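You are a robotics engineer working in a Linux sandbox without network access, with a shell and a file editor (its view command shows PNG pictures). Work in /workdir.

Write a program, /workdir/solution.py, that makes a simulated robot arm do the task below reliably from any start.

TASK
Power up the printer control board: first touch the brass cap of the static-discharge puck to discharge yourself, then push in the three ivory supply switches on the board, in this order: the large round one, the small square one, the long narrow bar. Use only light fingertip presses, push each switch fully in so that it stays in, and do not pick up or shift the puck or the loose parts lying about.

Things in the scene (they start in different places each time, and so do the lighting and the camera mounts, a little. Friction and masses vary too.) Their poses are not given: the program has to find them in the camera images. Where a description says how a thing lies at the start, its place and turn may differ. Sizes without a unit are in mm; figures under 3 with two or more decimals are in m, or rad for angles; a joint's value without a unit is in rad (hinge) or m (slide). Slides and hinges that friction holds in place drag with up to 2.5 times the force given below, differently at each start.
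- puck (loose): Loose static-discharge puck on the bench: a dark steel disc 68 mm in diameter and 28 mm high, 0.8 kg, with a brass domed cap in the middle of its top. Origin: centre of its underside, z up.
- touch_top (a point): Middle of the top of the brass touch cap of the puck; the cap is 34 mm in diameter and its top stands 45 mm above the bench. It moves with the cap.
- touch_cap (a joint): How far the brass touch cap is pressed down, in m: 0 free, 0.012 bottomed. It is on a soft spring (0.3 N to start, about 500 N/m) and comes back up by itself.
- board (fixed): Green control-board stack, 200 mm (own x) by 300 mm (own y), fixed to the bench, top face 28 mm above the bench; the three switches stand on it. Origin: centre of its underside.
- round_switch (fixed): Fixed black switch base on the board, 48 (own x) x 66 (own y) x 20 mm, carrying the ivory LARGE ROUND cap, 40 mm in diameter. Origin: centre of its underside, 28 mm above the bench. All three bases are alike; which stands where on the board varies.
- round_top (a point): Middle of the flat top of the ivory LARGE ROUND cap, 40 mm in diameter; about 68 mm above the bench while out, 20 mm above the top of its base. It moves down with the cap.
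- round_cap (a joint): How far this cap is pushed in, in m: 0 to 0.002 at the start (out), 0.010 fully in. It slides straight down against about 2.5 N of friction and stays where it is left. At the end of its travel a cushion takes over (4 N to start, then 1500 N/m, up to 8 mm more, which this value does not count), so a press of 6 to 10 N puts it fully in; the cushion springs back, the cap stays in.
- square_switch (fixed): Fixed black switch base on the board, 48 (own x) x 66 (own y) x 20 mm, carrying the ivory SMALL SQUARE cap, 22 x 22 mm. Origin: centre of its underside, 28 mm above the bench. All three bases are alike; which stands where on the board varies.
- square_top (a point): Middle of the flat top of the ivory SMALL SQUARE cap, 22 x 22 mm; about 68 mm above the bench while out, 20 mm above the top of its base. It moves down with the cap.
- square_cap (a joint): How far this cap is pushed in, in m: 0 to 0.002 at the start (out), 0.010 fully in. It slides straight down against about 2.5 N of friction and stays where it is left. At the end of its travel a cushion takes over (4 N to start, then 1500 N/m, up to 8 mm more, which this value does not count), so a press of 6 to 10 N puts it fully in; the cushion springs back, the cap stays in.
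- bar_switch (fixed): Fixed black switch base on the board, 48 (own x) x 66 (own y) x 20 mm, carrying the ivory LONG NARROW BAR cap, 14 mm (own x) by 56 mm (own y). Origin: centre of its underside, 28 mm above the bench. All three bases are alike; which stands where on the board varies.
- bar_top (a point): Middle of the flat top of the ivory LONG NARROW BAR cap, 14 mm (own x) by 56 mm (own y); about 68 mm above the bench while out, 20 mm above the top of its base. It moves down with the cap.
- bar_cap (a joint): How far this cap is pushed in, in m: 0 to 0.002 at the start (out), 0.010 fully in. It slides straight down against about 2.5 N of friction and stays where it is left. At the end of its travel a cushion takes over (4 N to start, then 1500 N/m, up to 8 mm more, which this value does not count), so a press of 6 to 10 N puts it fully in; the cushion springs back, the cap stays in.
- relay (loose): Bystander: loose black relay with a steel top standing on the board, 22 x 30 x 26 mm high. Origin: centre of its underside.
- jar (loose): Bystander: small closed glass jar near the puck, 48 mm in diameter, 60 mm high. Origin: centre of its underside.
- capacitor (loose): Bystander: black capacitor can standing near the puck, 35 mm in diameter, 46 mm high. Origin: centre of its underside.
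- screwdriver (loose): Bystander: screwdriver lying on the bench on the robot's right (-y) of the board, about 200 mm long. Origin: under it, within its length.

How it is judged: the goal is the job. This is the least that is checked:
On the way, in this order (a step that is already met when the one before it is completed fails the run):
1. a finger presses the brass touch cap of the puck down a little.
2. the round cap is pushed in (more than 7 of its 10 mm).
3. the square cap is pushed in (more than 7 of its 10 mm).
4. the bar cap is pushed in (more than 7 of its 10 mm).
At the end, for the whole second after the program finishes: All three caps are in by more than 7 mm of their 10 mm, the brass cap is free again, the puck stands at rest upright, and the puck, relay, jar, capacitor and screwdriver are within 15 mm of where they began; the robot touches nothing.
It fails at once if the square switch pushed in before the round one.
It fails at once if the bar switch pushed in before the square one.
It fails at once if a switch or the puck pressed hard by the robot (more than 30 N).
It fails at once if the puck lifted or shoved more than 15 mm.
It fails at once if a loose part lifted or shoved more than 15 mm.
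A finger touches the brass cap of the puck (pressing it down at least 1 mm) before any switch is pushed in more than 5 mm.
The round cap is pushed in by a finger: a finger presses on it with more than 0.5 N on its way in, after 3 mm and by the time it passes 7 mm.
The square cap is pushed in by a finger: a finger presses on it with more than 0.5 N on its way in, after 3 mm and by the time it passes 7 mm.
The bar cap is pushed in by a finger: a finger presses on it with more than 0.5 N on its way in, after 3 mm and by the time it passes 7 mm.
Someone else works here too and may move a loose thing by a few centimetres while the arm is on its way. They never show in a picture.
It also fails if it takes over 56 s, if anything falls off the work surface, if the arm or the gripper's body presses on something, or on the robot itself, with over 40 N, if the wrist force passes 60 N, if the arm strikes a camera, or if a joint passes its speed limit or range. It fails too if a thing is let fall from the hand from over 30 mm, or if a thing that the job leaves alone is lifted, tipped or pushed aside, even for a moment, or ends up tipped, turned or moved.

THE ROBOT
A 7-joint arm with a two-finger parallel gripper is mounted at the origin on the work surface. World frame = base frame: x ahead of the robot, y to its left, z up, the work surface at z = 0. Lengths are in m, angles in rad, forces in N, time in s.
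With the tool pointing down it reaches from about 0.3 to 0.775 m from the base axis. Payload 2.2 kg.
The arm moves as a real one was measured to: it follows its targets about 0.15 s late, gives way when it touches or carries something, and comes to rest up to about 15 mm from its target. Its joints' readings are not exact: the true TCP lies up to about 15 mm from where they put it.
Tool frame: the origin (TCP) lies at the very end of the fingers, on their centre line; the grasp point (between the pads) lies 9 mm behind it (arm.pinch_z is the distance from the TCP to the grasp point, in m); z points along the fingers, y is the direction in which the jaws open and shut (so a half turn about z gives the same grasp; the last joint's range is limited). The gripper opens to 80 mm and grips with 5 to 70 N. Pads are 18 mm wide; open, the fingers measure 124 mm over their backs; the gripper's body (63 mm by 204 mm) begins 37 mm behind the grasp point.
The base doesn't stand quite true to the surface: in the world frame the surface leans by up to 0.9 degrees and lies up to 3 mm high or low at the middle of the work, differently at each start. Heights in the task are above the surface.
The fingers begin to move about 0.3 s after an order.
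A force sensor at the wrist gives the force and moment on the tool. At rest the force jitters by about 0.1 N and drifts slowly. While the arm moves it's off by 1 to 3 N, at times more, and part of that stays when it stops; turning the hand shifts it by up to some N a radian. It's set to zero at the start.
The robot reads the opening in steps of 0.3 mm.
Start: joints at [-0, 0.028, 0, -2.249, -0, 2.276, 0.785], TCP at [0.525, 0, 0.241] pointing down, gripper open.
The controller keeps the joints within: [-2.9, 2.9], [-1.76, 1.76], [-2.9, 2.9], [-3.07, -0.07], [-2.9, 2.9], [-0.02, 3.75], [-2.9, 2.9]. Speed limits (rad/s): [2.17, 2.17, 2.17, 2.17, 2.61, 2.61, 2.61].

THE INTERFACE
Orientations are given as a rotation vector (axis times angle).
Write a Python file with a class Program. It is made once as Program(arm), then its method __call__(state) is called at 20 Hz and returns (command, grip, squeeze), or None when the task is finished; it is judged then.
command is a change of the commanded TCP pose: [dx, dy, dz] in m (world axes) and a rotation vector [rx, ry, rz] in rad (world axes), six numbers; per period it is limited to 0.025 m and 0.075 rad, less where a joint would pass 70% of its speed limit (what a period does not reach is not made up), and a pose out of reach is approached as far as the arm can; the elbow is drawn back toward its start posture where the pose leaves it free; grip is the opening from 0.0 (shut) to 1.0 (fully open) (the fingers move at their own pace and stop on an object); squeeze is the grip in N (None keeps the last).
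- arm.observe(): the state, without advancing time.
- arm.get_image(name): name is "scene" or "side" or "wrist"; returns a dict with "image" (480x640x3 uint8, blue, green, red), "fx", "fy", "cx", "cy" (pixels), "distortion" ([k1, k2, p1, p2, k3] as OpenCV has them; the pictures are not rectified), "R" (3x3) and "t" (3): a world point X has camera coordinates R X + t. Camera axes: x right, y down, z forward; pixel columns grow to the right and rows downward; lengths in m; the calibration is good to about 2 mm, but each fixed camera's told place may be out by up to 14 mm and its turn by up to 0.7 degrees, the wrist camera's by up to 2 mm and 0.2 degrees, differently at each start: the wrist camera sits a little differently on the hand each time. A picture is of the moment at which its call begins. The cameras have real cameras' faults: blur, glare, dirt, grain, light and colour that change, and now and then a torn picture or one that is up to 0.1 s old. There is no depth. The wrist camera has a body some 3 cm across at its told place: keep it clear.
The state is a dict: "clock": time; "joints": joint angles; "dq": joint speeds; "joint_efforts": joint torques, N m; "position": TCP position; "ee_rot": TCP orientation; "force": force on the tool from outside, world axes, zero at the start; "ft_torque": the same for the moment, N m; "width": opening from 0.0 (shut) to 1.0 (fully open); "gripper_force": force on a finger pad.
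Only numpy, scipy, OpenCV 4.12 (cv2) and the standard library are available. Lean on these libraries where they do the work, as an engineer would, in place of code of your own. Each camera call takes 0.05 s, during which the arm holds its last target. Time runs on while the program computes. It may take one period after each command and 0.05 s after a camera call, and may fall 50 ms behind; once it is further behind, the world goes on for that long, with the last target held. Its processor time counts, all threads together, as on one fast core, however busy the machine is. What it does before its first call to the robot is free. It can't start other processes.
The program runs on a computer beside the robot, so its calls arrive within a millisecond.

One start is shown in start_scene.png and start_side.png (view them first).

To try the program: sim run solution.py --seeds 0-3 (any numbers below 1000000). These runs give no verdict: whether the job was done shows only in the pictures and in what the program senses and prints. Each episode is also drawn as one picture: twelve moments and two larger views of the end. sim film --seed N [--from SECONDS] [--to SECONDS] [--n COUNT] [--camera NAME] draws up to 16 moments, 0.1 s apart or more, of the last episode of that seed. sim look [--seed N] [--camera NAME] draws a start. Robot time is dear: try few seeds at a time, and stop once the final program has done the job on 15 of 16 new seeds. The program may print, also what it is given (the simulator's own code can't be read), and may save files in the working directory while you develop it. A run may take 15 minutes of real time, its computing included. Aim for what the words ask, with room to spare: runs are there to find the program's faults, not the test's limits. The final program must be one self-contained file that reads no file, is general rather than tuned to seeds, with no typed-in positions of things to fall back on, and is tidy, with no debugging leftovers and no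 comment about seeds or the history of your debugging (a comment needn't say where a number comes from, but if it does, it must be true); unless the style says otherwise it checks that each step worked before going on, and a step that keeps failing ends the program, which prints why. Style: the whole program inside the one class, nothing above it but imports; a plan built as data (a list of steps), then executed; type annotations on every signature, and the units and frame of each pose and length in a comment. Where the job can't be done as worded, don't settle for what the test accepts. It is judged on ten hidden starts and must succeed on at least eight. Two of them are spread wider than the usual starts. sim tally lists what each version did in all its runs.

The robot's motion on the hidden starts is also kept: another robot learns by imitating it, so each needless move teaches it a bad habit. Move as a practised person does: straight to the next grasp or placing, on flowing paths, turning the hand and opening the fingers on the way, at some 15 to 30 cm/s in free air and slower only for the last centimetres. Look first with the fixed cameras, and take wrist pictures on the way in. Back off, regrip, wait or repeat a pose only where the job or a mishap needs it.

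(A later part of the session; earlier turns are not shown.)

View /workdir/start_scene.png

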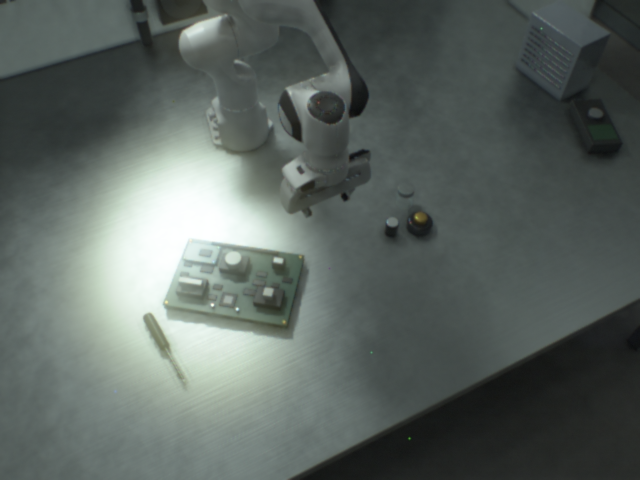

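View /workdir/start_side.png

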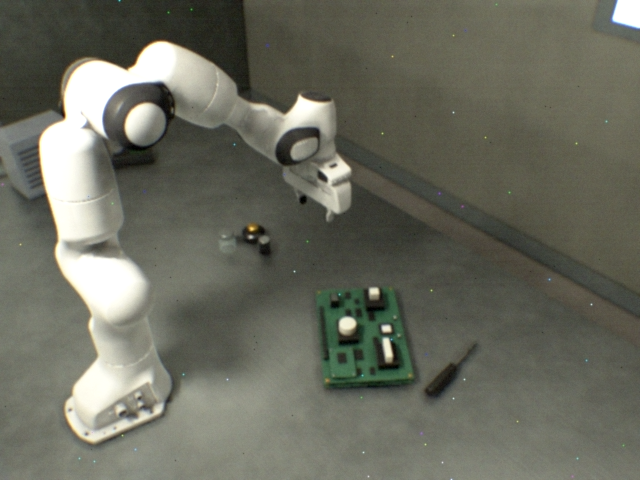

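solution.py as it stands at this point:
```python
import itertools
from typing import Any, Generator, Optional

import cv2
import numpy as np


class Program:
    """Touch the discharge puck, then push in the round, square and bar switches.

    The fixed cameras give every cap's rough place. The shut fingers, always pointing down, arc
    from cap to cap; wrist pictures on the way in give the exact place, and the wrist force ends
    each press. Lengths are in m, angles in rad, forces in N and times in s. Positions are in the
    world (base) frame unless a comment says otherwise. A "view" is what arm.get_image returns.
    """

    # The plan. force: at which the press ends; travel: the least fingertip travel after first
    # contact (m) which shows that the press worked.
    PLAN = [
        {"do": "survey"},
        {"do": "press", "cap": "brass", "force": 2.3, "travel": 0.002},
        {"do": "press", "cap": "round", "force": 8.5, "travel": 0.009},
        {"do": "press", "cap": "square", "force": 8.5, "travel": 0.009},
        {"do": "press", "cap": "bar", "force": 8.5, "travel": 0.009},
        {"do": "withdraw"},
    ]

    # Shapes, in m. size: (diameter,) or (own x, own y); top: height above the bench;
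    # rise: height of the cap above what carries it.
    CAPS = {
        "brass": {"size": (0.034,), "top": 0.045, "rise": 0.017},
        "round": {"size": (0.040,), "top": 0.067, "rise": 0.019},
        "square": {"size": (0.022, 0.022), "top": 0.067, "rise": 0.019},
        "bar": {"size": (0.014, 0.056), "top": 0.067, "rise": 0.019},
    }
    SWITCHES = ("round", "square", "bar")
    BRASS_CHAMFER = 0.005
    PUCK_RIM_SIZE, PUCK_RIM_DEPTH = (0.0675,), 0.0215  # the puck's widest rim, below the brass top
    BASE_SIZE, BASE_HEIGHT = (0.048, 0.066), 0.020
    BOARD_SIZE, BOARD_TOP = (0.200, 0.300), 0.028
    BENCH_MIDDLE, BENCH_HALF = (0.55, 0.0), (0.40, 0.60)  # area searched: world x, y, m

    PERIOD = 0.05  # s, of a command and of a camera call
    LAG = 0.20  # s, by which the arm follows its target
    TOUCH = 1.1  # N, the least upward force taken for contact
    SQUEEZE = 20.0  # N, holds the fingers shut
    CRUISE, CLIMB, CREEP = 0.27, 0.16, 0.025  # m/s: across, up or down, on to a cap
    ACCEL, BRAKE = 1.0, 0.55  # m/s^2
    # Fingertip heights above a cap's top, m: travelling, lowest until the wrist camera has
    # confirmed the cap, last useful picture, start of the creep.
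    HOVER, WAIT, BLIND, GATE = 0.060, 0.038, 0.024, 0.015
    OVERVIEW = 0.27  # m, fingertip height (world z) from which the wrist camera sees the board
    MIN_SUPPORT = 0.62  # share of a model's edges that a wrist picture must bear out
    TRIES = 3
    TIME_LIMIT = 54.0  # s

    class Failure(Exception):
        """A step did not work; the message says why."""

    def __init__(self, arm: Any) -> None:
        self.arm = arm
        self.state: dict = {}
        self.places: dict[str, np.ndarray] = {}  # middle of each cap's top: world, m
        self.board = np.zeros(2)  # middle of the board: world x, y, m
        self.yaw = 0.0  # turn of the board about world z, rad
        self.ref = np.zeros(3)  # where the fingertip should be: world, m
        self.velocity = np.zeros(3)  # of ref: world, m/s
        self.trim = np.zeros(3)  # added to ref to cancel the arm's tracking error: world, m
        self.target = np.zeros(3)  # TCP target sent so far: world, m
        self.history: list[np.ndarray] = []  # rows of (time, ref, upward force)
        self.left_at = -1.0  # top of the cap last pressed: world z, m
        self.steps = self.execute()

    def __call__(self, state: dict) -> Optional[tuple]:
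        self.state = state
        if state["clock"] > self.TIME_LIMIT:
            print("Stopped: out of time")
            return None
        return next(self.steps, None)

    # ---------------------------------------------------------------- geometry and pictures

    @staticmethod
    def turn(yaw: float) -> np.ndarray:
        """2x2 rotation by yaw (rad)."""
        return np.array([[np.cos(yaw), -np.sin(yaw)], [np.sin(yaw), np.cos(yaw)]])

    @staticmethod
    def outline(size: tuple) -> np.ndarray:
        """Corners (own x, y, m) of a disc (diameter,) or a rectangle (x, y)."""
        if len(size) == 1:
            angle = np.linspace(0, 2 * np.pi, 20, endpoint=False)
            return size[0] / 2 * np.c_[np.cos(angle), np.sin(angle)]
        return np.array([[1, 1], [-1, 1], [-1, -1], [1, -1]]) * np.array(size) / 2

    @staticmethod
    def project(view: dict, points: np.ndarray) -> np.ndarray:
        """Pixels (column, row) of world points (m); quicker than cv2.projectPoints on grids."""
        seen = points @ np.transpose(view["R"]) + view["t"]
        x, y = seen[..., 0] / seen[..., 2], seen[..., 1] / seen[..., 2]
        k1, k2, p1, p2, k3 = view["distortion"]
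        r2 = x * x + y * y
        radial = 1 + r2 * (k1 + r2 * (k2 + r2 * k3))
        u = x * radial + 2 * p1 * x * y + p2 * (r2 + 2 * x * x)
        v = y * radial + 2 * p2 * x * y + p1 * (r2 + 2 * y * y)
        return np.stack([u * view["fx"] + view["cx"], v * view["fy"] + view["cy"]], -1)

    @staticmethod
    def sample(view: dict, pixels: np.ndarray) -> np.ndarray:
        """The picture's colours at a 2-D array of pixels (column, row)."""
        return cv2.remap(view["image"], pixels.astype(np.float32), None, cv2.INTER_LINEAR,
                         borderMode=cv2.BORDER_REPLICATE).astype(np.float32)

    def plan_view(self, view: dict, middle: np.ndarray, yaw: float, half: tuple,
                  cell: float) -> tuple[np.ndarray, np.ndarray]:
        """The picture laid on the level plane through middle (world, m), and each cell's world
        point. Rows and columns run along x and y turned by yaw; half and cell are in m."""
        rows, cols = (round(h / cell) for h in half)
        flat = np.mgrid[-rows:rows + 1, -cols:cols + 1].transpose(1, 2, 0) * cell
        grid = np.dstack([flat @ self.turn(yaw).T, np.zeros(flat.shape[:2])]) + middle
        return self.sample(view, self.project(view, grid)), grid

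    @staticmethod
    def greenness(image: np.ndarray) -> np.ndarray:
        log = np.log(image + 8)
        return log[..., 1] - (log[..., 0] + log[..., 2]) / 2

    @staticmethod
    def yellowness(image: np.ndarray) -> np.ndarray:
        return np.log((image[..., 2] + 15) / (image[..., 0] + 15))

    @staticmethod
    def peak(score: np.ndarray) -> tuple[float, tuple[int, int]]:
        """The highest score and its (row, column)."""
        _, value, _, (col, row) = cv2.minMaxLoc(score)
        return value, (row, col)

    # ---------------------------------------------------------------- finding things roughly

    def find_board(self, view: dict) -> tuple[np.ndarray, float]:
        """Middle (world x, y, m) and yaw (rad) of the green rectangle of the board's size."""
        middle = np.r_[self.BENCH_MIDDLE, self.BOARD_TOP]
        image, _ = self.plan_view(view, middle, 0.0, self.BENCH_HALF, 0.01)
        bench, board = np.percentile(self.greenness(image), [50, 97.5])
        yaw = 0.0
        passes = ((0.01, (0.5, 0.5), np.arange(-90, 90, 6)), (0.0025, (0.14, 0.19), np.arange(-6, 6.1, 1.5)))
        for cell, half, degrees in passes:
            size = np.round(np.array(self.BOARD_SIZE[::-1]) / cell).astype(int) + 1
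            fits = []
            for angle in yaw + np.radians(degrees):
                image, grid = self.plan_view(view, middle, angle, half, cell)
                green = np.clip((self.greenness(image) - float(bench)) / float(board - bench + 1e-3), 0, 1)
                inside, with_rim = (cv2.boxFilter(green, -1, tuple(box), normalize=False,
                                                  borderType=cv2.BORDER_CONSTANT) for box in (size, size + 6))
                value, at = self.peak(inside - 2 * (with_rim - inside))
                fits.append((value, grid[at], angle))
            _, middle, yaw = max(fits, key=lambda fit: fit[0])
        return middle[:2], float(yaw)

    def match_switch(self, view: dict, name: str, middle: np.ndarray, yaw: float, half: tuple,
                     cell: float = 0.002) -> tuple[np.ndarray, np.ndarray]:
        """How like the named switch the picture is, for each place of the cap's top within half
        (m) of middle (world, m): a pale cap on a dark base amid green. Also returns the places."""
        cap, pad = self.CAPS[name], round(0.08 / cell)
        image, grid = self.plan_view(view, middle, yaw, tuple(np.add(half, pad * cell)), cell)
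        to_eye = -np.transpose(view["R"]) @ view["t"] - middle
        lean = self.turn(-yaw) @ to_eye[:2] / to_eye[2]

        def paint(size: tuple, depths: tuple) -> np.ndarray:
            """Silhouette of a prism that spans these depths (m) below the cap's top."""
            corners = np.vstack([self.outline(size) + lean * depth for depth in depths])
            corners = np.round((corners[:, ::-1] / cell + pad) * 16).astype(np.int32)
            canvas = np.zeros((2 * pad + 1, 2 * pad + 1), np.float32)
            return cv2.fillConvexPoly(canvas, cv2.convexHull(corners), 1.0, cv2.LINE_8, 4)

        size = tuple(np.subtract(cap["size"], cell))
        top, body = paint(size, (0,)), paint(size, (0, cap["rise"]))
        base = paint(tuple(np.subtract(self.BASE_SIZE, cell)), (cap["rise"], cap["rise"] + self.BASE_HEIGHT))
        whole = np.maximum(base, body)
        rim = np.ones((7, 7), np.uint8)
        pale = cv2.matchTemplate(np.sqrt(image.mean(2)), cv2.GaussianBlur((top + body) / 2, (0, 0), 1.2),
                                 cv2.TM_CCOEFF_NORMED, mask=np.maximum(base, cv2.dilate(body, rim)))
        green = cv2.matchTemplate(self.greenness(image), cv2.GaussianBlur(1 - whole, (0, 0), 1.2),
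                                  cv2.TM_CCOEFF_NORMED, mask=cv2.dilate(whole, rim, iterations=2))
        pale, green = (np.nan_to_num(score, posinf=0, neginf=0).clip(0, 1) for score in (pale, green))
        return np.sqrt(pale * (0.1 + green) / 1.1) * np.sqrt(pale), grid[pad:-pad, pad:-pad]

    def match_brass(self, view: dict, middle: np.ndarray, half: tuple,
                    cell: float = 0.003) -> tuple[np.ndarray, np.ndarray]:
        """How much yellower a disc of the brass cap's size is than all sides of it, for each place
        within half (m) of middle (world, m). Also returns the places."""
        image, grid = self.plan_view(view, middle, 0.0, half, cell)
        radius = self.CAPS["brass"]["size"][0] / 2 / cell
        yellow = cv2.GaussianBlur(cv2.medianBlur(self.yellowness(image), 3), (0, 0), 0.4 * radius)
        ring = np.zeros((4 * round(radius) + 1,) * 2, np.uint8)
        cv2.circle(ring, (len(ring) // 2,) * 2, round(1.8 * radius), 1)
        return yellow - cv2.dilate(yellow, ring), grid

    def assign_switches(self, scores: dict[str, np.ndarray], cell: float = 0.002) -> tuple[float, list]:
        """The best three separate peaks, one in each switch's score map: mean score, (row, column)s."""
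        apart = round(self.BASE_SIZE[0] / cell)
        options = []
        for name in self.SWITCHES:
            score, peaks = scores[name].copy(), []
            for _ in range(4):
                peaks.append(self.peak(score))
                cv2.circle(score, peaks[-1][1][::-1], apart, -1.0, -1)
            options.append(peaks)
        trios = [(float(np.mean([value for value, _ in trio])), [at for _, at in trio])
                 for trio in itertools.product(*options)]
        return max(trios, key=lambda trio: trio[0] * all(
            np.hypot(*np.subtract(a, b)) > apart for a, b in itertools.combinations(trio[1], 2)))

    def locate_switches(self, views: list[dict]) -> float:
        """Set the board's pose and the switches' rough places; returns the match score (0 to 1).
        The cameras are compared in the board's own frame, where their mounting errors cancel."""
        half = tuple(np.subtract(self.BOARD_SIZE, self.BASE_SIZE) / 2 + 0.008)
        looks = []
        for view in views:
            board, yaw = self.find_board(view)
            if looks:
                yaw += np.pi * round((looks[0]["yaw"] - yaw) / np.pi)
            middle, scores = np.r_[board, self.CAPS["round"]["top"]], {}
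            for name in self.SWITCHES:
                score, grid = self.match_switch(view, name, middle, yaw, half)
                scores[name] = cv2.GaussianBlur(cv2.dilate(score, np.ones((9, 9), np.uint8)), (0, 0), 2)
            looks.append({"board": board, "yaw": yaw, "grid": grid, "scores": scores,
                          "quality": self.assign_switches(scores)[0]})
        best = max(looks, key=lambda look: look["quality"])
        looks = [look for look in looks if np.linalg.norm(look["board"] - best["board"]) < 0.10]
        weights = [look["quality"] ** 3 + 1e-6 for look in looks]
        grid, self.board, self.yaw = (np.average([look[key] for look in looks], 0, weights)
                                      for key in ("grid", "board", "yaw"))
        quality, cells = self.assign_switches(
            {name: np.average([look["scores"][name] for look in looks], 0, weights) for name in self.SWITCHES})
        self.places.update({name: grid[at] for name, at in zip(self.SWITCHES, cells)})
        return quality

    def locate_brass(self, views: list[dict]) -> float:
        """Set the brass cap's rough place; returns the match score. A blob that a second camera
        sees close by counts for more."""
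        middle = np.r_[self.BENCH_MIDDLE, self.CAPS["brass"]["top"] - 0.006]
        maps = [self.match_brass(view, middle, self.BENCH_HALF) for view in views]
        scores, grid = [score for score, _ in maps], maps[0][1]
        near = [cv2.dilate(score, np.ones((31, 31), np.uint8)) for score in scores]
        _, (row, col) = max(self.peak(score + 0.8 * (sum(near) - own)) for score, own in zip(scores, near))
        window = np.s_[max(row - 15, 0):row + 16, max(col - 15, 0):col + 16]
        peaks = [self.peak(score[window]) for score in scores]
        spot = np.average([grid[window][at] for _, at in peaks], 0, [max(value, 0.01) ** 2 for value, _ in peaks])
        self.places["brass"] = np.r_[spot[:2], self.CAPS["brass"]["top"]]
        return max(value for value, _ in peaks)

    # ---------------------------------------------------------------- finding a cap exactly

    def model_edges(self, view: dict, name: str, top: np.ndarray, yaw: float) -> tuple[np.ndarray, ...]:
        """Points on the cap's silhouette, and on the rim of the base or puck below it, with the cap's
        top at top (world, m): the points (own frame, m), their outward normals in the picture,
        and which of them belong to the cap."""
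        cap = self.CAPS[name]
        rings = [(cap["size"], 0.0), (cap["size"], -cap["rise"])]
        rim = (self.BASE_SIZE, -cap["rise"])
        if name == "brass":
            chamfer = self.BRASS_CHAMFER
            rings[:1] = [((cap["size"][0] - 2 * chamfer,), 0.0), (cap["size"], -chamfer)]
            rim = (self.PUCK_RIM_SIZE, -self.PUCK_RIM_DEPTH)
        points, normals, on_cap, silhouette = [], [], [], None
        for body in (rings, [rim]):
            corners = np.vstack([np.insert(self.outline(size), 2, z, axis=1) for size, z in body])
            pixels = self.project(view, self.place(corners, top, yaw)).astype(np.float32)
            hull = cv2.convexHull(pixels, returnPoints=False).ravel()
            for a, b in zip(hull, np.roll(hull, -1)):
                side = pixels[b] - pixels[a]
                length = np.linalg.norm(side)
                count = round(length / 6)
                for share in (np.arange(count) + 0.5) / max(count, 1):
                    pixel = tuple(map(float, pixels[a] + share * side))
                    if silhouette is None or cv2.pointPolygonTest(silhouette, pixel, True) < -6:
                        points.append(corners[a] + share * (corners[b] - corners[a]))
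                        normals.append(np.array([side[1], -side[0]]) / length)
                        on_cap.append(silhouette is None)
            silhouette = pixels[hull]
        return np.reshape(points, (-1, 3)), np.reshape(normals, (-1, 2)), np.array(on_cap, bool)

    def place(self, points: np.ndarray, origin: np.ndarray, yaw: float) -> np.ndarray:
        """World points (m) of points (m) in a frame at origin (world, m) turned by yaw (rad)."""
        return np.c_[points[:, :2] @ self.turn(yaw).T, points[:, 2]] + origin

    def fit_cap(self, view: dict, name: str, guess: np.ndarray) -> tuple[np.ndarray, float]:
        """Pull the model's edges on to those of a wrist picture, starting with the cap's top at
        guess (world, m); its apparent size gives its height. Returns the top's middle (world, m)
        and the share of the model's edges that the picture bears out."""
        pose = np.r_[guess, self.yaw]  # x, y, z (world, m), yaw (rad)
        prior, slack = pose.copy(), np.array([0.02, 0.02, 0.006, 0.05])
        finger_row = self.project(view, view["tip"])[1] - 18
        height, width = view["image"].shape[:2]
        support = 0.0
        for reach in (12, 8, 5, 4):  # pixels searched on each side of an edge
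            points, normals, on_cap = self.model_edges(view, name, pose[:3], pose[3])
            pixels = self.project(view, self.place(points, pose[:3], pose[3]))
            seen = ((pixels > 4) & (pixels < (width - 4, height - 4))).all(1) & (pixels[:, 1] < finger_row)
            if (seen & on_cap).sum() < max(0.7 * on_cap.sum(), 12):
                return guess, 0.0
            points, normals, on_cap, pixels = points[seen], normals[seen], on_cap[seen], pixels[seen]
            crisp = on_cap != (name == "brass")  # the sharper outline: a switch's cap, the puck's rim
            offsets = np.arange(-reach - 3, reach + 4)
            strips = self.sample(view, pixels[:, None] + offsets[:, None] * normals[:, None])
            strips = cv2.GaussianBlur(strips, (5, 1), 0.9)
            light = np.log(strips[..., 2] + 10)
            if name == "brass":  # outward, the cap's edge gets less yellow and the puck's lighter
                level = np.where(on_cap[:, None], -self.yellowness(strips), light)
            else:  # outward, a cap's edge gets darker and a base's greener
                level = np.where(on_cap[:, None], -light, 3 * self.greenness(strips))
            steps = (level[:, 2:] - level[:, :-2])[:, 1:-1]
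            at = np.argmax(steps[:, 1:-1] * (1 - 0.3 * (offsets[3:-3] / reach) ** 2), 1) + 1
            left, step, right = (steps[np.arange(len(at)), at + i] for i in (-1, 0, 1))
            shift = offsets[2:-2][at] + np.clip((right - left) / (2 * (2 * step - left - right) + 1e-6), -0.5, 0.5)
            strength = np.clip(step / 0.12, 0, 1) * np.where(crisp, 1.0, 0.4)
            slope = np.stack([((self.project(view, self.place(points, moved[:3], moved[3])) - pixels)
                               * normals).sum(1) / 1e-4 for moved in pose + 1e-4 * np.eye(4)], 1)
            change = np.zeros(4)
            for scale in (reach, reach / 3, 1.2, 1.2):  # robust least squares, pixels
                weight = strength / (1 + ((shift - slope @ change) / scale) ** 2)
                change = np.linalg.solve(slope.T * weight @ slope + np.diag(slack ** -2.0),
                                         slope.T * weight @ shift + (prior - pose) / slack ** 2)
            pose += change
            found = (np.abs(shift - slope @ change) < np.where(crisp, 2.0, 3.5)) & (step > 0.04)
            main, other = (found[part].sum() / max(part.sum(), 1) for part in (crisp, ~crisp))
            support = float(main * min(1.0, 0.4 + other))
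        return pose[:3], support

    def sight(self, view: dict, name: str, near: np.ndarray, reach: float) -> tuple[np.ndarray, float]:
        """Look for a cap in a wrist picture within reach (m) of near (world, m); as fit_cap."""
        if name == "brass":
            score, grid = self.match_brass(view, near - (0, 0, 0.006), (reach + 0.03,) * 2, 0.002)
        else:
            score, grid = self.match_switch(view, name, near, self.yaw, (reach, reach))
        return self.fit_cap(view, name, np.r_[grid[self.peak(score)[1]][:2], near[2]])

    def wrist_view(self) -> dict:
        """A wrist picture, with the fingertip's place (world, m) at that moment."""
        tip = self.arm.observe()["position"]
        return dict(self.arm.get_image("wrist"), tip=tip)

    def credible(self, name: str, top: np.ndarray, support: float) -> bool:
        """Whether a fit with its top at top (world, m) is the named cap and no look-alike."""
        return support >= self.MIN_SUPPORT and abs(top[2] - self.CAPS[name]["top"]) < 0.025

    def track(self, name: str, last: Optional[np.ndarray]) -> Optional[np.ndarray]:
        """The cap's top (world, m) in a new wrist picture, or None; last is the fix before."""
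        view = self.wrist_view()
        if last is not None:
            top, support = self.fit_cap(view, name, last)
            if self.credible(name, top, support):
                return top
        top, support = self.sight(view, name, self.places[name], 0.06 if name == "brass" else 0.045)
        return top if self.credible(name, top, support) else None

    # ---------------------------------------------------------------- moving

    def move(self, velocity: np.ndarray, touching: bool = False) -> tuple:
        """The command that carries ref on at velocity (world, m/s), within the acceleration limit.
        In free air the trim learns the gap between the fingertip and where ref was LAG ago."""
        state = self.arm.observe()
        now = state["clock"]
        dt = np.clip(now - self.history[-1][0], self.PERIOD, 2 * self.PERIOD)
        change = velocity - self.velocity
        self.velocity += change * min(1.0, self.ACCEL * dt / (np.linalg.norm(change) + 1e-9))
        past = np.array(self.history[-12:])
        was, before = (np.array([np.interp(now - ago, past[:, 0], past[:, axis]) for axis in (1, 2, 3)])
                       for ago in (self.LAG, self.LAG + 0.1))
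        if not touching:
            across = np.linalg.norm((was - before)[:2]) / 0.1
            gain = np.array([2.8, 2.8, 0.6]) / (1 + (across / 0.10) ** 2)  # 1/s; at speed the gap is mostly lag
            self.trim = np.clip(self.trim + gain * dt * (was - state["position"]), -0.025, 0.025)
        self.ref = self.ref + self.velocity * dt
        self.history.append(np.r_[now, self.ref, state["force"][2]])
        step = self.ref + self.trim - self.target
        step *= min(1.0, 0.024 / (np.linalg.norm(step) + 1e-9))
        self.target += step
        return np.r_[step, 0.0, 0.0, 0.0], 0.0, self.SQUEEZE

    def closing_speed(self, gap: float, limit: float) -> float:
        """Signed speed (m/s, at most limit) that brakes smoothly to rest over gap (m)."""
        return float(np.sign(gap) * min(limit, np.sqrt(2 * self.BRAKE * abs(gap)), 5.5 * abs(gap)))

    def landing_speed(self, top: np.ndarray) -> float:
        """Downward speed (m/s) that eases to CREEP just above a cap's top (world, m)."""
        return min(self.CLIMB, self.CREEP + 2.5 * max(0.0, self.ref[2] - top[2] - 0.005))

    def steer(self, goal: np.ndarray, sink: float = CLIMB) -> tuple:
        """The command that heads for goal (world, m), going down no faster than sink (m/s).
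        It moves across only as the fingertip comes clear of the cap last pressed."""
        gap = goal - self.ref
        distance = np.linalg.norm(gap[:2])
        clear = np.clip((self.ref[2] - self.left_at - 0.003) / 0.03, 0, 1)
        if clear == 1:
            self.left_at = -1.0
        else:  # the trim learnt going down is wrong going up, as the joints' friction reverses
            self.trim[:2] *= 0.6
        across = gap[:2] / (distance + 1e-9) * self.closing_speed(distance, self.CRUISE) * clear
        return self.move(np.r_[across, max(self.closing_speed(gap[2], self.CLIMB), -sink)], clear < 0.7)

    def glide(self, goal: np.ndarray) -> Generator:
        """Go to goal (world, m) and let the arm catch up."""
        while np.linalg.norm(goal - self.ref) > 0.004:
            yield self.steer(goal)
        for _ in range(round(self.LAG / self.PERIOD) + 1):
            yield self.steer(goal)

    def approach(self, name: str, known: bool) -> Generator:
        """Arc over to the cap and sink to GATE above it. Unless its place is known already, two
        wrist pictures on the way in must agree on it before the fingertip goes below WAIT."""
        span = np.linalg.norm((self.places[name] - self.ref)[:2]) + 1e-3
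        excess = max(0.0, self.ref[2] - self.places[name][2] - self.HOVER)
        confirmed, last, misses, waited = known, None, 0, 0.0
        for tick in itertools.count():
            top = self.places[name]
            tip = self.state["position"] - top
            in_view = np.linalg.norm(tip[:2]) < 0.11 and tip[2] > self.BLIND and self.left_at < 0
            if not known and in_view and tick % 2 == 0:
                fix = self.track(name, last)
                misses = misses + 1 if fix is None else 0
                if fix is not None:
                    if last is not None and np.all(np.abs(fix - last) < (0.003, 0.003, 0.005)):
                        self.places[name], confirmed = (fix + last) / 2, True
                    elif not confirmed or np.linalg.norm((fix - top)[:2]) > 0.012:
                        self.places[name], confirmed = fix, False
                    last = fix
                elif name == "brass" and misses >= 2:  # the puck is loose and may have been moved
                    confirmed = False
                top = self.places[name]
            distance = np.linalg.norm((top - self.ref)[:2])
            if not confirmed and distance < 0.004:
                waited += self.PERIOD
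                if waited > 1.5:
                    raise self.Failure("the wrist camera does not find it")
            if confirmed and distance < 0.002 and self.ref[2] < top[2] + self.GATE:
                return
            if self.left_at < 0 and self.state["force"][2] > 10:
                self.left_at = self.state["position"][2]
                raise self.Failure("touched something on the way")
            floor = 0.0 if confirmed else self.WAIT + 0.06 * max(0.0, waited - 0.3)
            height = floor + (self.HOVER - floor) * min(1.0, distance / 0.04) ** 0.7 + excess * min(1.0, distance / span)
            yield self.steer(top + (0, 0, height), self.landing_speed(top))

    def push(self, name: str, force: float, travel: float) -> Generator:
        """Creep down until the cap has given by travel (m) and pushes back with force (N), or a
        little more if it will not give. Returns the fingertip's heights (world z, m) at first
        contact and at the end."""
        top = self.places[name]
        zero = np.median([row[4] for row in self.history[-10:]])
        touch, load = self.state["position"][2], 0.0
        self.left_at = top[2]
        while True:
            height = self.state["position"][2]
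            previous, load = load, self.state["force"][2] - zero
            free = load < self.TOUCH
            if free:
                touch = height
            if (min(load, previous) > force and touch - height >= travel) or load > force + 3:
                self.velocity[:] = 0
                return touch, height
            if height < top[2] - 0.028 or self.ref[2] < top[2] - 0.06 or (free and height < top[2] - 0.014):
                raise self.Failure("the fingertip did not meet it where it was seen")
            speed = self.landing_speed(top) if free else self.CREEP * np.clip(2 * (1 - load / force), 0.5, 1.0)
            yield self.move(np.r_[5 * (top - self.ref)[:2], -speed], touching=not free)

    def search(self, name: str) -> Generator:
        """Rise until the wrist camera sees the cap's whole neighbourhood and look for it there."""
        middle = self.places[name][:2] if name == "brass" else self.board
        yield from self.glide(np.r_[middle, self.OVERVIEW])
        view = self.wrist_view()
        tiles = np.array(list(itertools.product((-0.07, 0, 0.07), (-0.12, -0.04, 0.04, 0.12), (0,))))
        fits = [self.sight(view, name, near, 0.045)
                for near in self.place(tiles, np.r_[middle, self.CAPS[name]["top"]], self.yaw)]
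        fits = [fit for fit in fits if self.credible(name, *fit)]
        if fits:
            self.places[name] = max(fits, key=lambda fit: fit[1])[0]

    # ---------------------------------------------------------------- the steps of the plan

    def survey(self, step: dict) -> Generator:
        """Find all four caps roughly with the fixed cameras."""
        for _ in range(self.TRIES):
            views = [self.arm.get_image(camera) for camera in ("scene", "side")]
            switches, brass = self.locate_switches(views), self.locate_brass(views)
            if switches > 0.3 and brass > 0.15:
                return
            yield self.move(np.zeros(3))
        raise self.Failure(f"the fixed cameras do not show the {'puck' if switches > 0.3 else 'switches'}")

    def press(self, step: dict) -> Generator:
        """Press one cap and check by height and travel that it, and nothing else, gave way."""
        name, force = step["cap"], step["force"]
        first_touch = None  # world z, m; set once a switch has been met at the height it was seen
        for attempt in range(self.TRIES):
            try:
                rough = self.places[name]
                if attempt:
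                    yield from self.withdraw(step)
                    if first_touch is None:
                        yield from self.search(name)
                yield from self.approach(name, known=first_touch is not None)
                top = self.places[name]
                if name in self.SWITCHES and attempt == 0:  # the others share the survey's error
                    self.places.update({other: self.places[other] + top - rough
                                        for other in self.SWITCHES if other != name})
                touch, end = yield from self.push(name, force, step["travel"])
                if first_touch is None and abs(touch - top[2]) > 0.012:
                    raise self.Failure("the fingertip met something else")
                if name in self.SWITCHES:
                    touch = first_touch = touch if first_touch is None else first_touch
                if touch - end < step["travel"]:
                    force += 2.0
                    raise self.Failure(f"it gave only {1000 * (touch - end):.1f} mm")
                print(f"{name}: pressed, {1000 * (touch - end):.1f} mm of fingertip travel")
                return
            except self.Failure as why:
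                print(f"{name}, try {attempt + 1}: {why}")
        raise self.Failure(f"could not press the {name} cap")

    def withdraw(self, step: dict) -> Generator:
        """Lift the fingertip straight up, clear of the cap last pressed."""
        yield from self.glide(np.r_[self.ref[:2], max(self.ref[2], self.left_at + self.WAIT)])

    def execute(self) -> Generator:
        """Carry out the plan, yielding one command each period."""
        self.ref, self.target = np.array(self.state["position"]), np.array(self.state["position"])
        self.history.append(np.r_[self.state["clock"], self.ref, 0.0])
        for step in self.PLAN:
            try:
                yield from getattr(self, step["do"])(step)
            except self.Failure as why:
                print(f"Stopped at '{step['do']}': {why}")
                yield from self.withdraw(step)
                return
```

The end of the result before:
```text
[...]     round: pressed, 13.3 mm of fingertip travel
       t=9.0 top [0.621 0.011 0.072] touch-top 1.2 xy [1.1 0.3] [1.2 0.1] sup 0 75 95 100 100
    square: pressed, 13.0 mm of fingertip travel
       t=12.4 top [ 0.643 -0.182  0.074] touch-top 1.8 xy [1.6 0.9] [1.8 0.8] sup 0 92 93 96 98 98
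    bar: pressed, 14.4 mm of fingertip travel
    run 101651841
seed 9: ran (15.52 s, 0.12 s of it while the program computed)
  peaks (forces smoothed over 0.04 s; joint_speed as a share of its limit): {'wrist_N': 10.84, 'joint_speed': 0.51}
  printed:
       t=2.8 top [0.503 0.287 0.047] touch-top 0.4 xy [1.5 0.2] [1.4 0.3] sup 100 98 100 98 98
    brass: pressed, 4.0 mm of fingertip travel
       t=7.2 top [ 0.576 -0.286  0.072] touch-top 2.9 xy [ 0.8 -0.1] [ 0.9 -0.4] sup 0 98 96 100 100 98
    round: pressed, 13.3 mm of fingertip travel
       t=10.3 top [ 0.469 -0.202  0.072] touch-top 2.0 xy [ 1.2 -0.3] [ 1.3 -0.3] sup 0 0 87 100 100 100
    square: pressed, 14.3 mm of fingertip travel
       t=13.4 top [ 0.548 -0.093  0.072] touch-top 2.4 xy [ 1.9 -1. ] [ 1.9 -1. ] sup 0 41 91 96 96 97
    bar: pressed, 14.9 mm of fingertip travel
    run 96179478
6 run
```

```bash
cd /workdir; python3 - <<'E'
s=open('solution.py').read()
def rep(a,b):
    global s
    assert s.count(a)==1,a
    s=s.replace(a,b)
rep("0.27, 0.16, 0.025","0.24, 0.16, 0.025")
rep("ACCEL, BRAKE = 1.0, 0.55","ACCEL, BRAKE = 0.9, 0.5")
rep('''    def withdraw(self, step: dict) -> Generator:
        """Lift the fingertip straight up, clear of the cap last pressed."""
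        yield from self.glide(np.r_[self.ref[:2], max(self.ref[2], self.left_at + self.WAIT)])
''','''    def withdraw(self, step: dict) -> Generator:
        """Leave the last cap and check that the fingertip is clear of it."""
        top = self.left_at
        yield from self.lift()
        if self.state["position"][2] < top + self.GATE or self.state["force"][2] > 5:
            raise self.Failure("the fingertip did not come clear")
''')
rep('''    def approach(self''','''    def lift(self) -> Generator:
        """Lift the fingertip straight up, clear of the cap last pressed."""
        yield from self.glide(np.r_[self.ref[:2], max(self.ref[2], self.left_at + self.WAIT)])

    def approach(self''')
s=s.replace("yield from self.withdraw(step)","yield from self.lift()")
open('solution.py','w').write(s)
E
cat > inj.txt <<'E'

Base2=Program
class Program(Base2):
    def survey(self,step):
        yield from super().survey(step)
        self.mode={75860032:0,79664975:1}.get(self.key,2); self.n=0
        if self.mode==0:   # rough puck place 5 cm too far out; round and square mistaken for each other
            self.places['brass']=self.places['brass']+(.05,0,0)
            self.places['round'],self.places['square']=self.places['square'],self.places['round']
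        if self.mode==1:   # square taken for the pale chip
            self.places['square']=np.r_[self.board+self.turn(self.yaw)@(.058,0),.067]
    def track(self,name,last):
        r=super().track(name,None if self.mode and name=='brass' else last)
        if name=='brass' and r is not None:
            self.n+=1
            if self.mode==1 and self.n<=3: r=r+(.025,.025,0)   # puck seems to jump late in the approach
            if self.mode==2 and self.state['clock']<3.2: r=r+(0,.032,0)   # puck moved after the last picture
        return r
E
cat solution.py wrap.txt inj.txt > dev2.py; sim run dev2.py --seeds 10-12
```

```text
seed 10: ran (24.47 s, 0.33 s of it while the program computed)
  peaks (forces smoothed over 0.04 s; joint_speed as a share of its limit): {'wrist_N': 10.25, 'joint_speed': 0.38}
  printed:
       t=3.1 top [0.501 0.299 0.052] touch-top 0.6 xy [-1.  -0.5] [-1.  -0.4] sup 96 98 96 98 97 97
    brass: pressed, 3.7 mm of fingertip travel
    round, try 1: the wrist camera does not find it
       t=11.6 top [ 0.504 -0.071  0.072] touch-top 2.2 xy [ 1.5 -0.3] [ 1.5 -0.1] sup 42 24 21 19 32 22 23 29 29 24 29 28 23 28 19 23 19 28 90 90 90 95 95 93 93 95 89 91
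    round: pressed, 13.2 mm of fingertip travel
    square, try 1: the wrist camera does not find it
       t=19.1 top [ 0.623 -0.029  0.069] touch-top 6.6 xy [0.5 0.1] [0.3 0.2] sup 8 22 6 24 21 26 22 14 26 6 5 5 5 0 0 0 96 92 80 100 96 100 96 97 97 86 83
    square: pressed, 13.5 mm of fingertip travel
       t=22.3 top [ 0.534 -0.213  0.069] touch-top 4.5 xy [ 0.9 -0.1] [1. 0.] sup 0 0 93 93 85 87 95
    bar: pressed, 12.7 mm of fingertip travel
    run 75860032
seed 11: ran (20.4 s, 0.15 s of it while the program computed)
  peaks (forces smoothed over 0.04 s; joint_speed as a share of its limit): {'wrist_N': 10.96, 'joint_speed': 0.34}
  printed:
       t=3.2 top [0.346 0.267 0.041] touch-top 1.1 xy [-1.9 -1.1] [-1.6 -1. ] sup 93 100 100 100 98 94 94 95
    brass: pressed, 3.5 mm of fingertip travel
       t=7.4 top [0.681 0.027 0.07 ] touch-top 3.3 xy [0.1 0.3] [0.4 0.3] sup 0 95 100 94 98 94
    round: pressed, 13.3 mm of fingertip travel
    square, try 1: the wrist camera does not find it
       t=15.2 top [ 0.62  -0.149  0.073] touch-top 1.2 xy [1.3 0.1] [1.4 0.1] sup 0 0 38 41 25 37 30 41 44 43 48 50 37 44 44 28 45 100 100 95 86 96 100 96 97 97 95 90
    square: pressed, 13.5 mm of fingertip travel
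       t=18.2 top [ 0.577 -0.039  0.071] touch-top 3.0 xy [ 0.6 -0.3] [ 1.  -0.4] sup 0 93 93 93 95
    bar: pressed, 15.6 mm of fingertip travel
    run 79664975
seed 12: ran (16.29 s, 0.19 s of it while the program computed)
  peaks (forces smoothed over 0.04 s; joint_speed as a share of its limit): {'wrist_N': 10.22, 'joint_speed': 0.36}
  printed:
       t=3.5 top [0.633 0.371 0.052] touch-top -4.0 xy [ 0.6 -1. ] [ 0.7 -0.7] sup 89 97 100 100 100 95
    brass: pressed, 3.9 mm of fingertip travel
       t=7.6 top [ 0.65  -0.035  0.076] touch-top 0.6 xy [1.1 1.1] [1.4 1. ] sup 90 96 81 90 100 95
    round: pressed, 12.4 mm of fingertip travel
       t=10.9 top [0.607 0.156 0.076] touch-top 0.6 xy [ 1.4 -1.5] [ 1.6 -1.3] sup 80 83 82 88 100 100
    square: pressed, 14.3 mm of fingertip travel
       t=14.1 top [0.555 0.059 0.074] touch-top 0.7 xy [1.4 0.3] [1.5 0.3] sup 0 0 90 100 100 100
    bar: pressed, 13.3 mm of fingertip travel
    run 109138474
seed 10 drawn, picture: /workdir/pics/film_29_10.png
seed 11 drawn, picture: /workdir/pics/film_29_11.png
seed 12 drawn, picture: /workdir/pics/film_29_12.png
3 run
```

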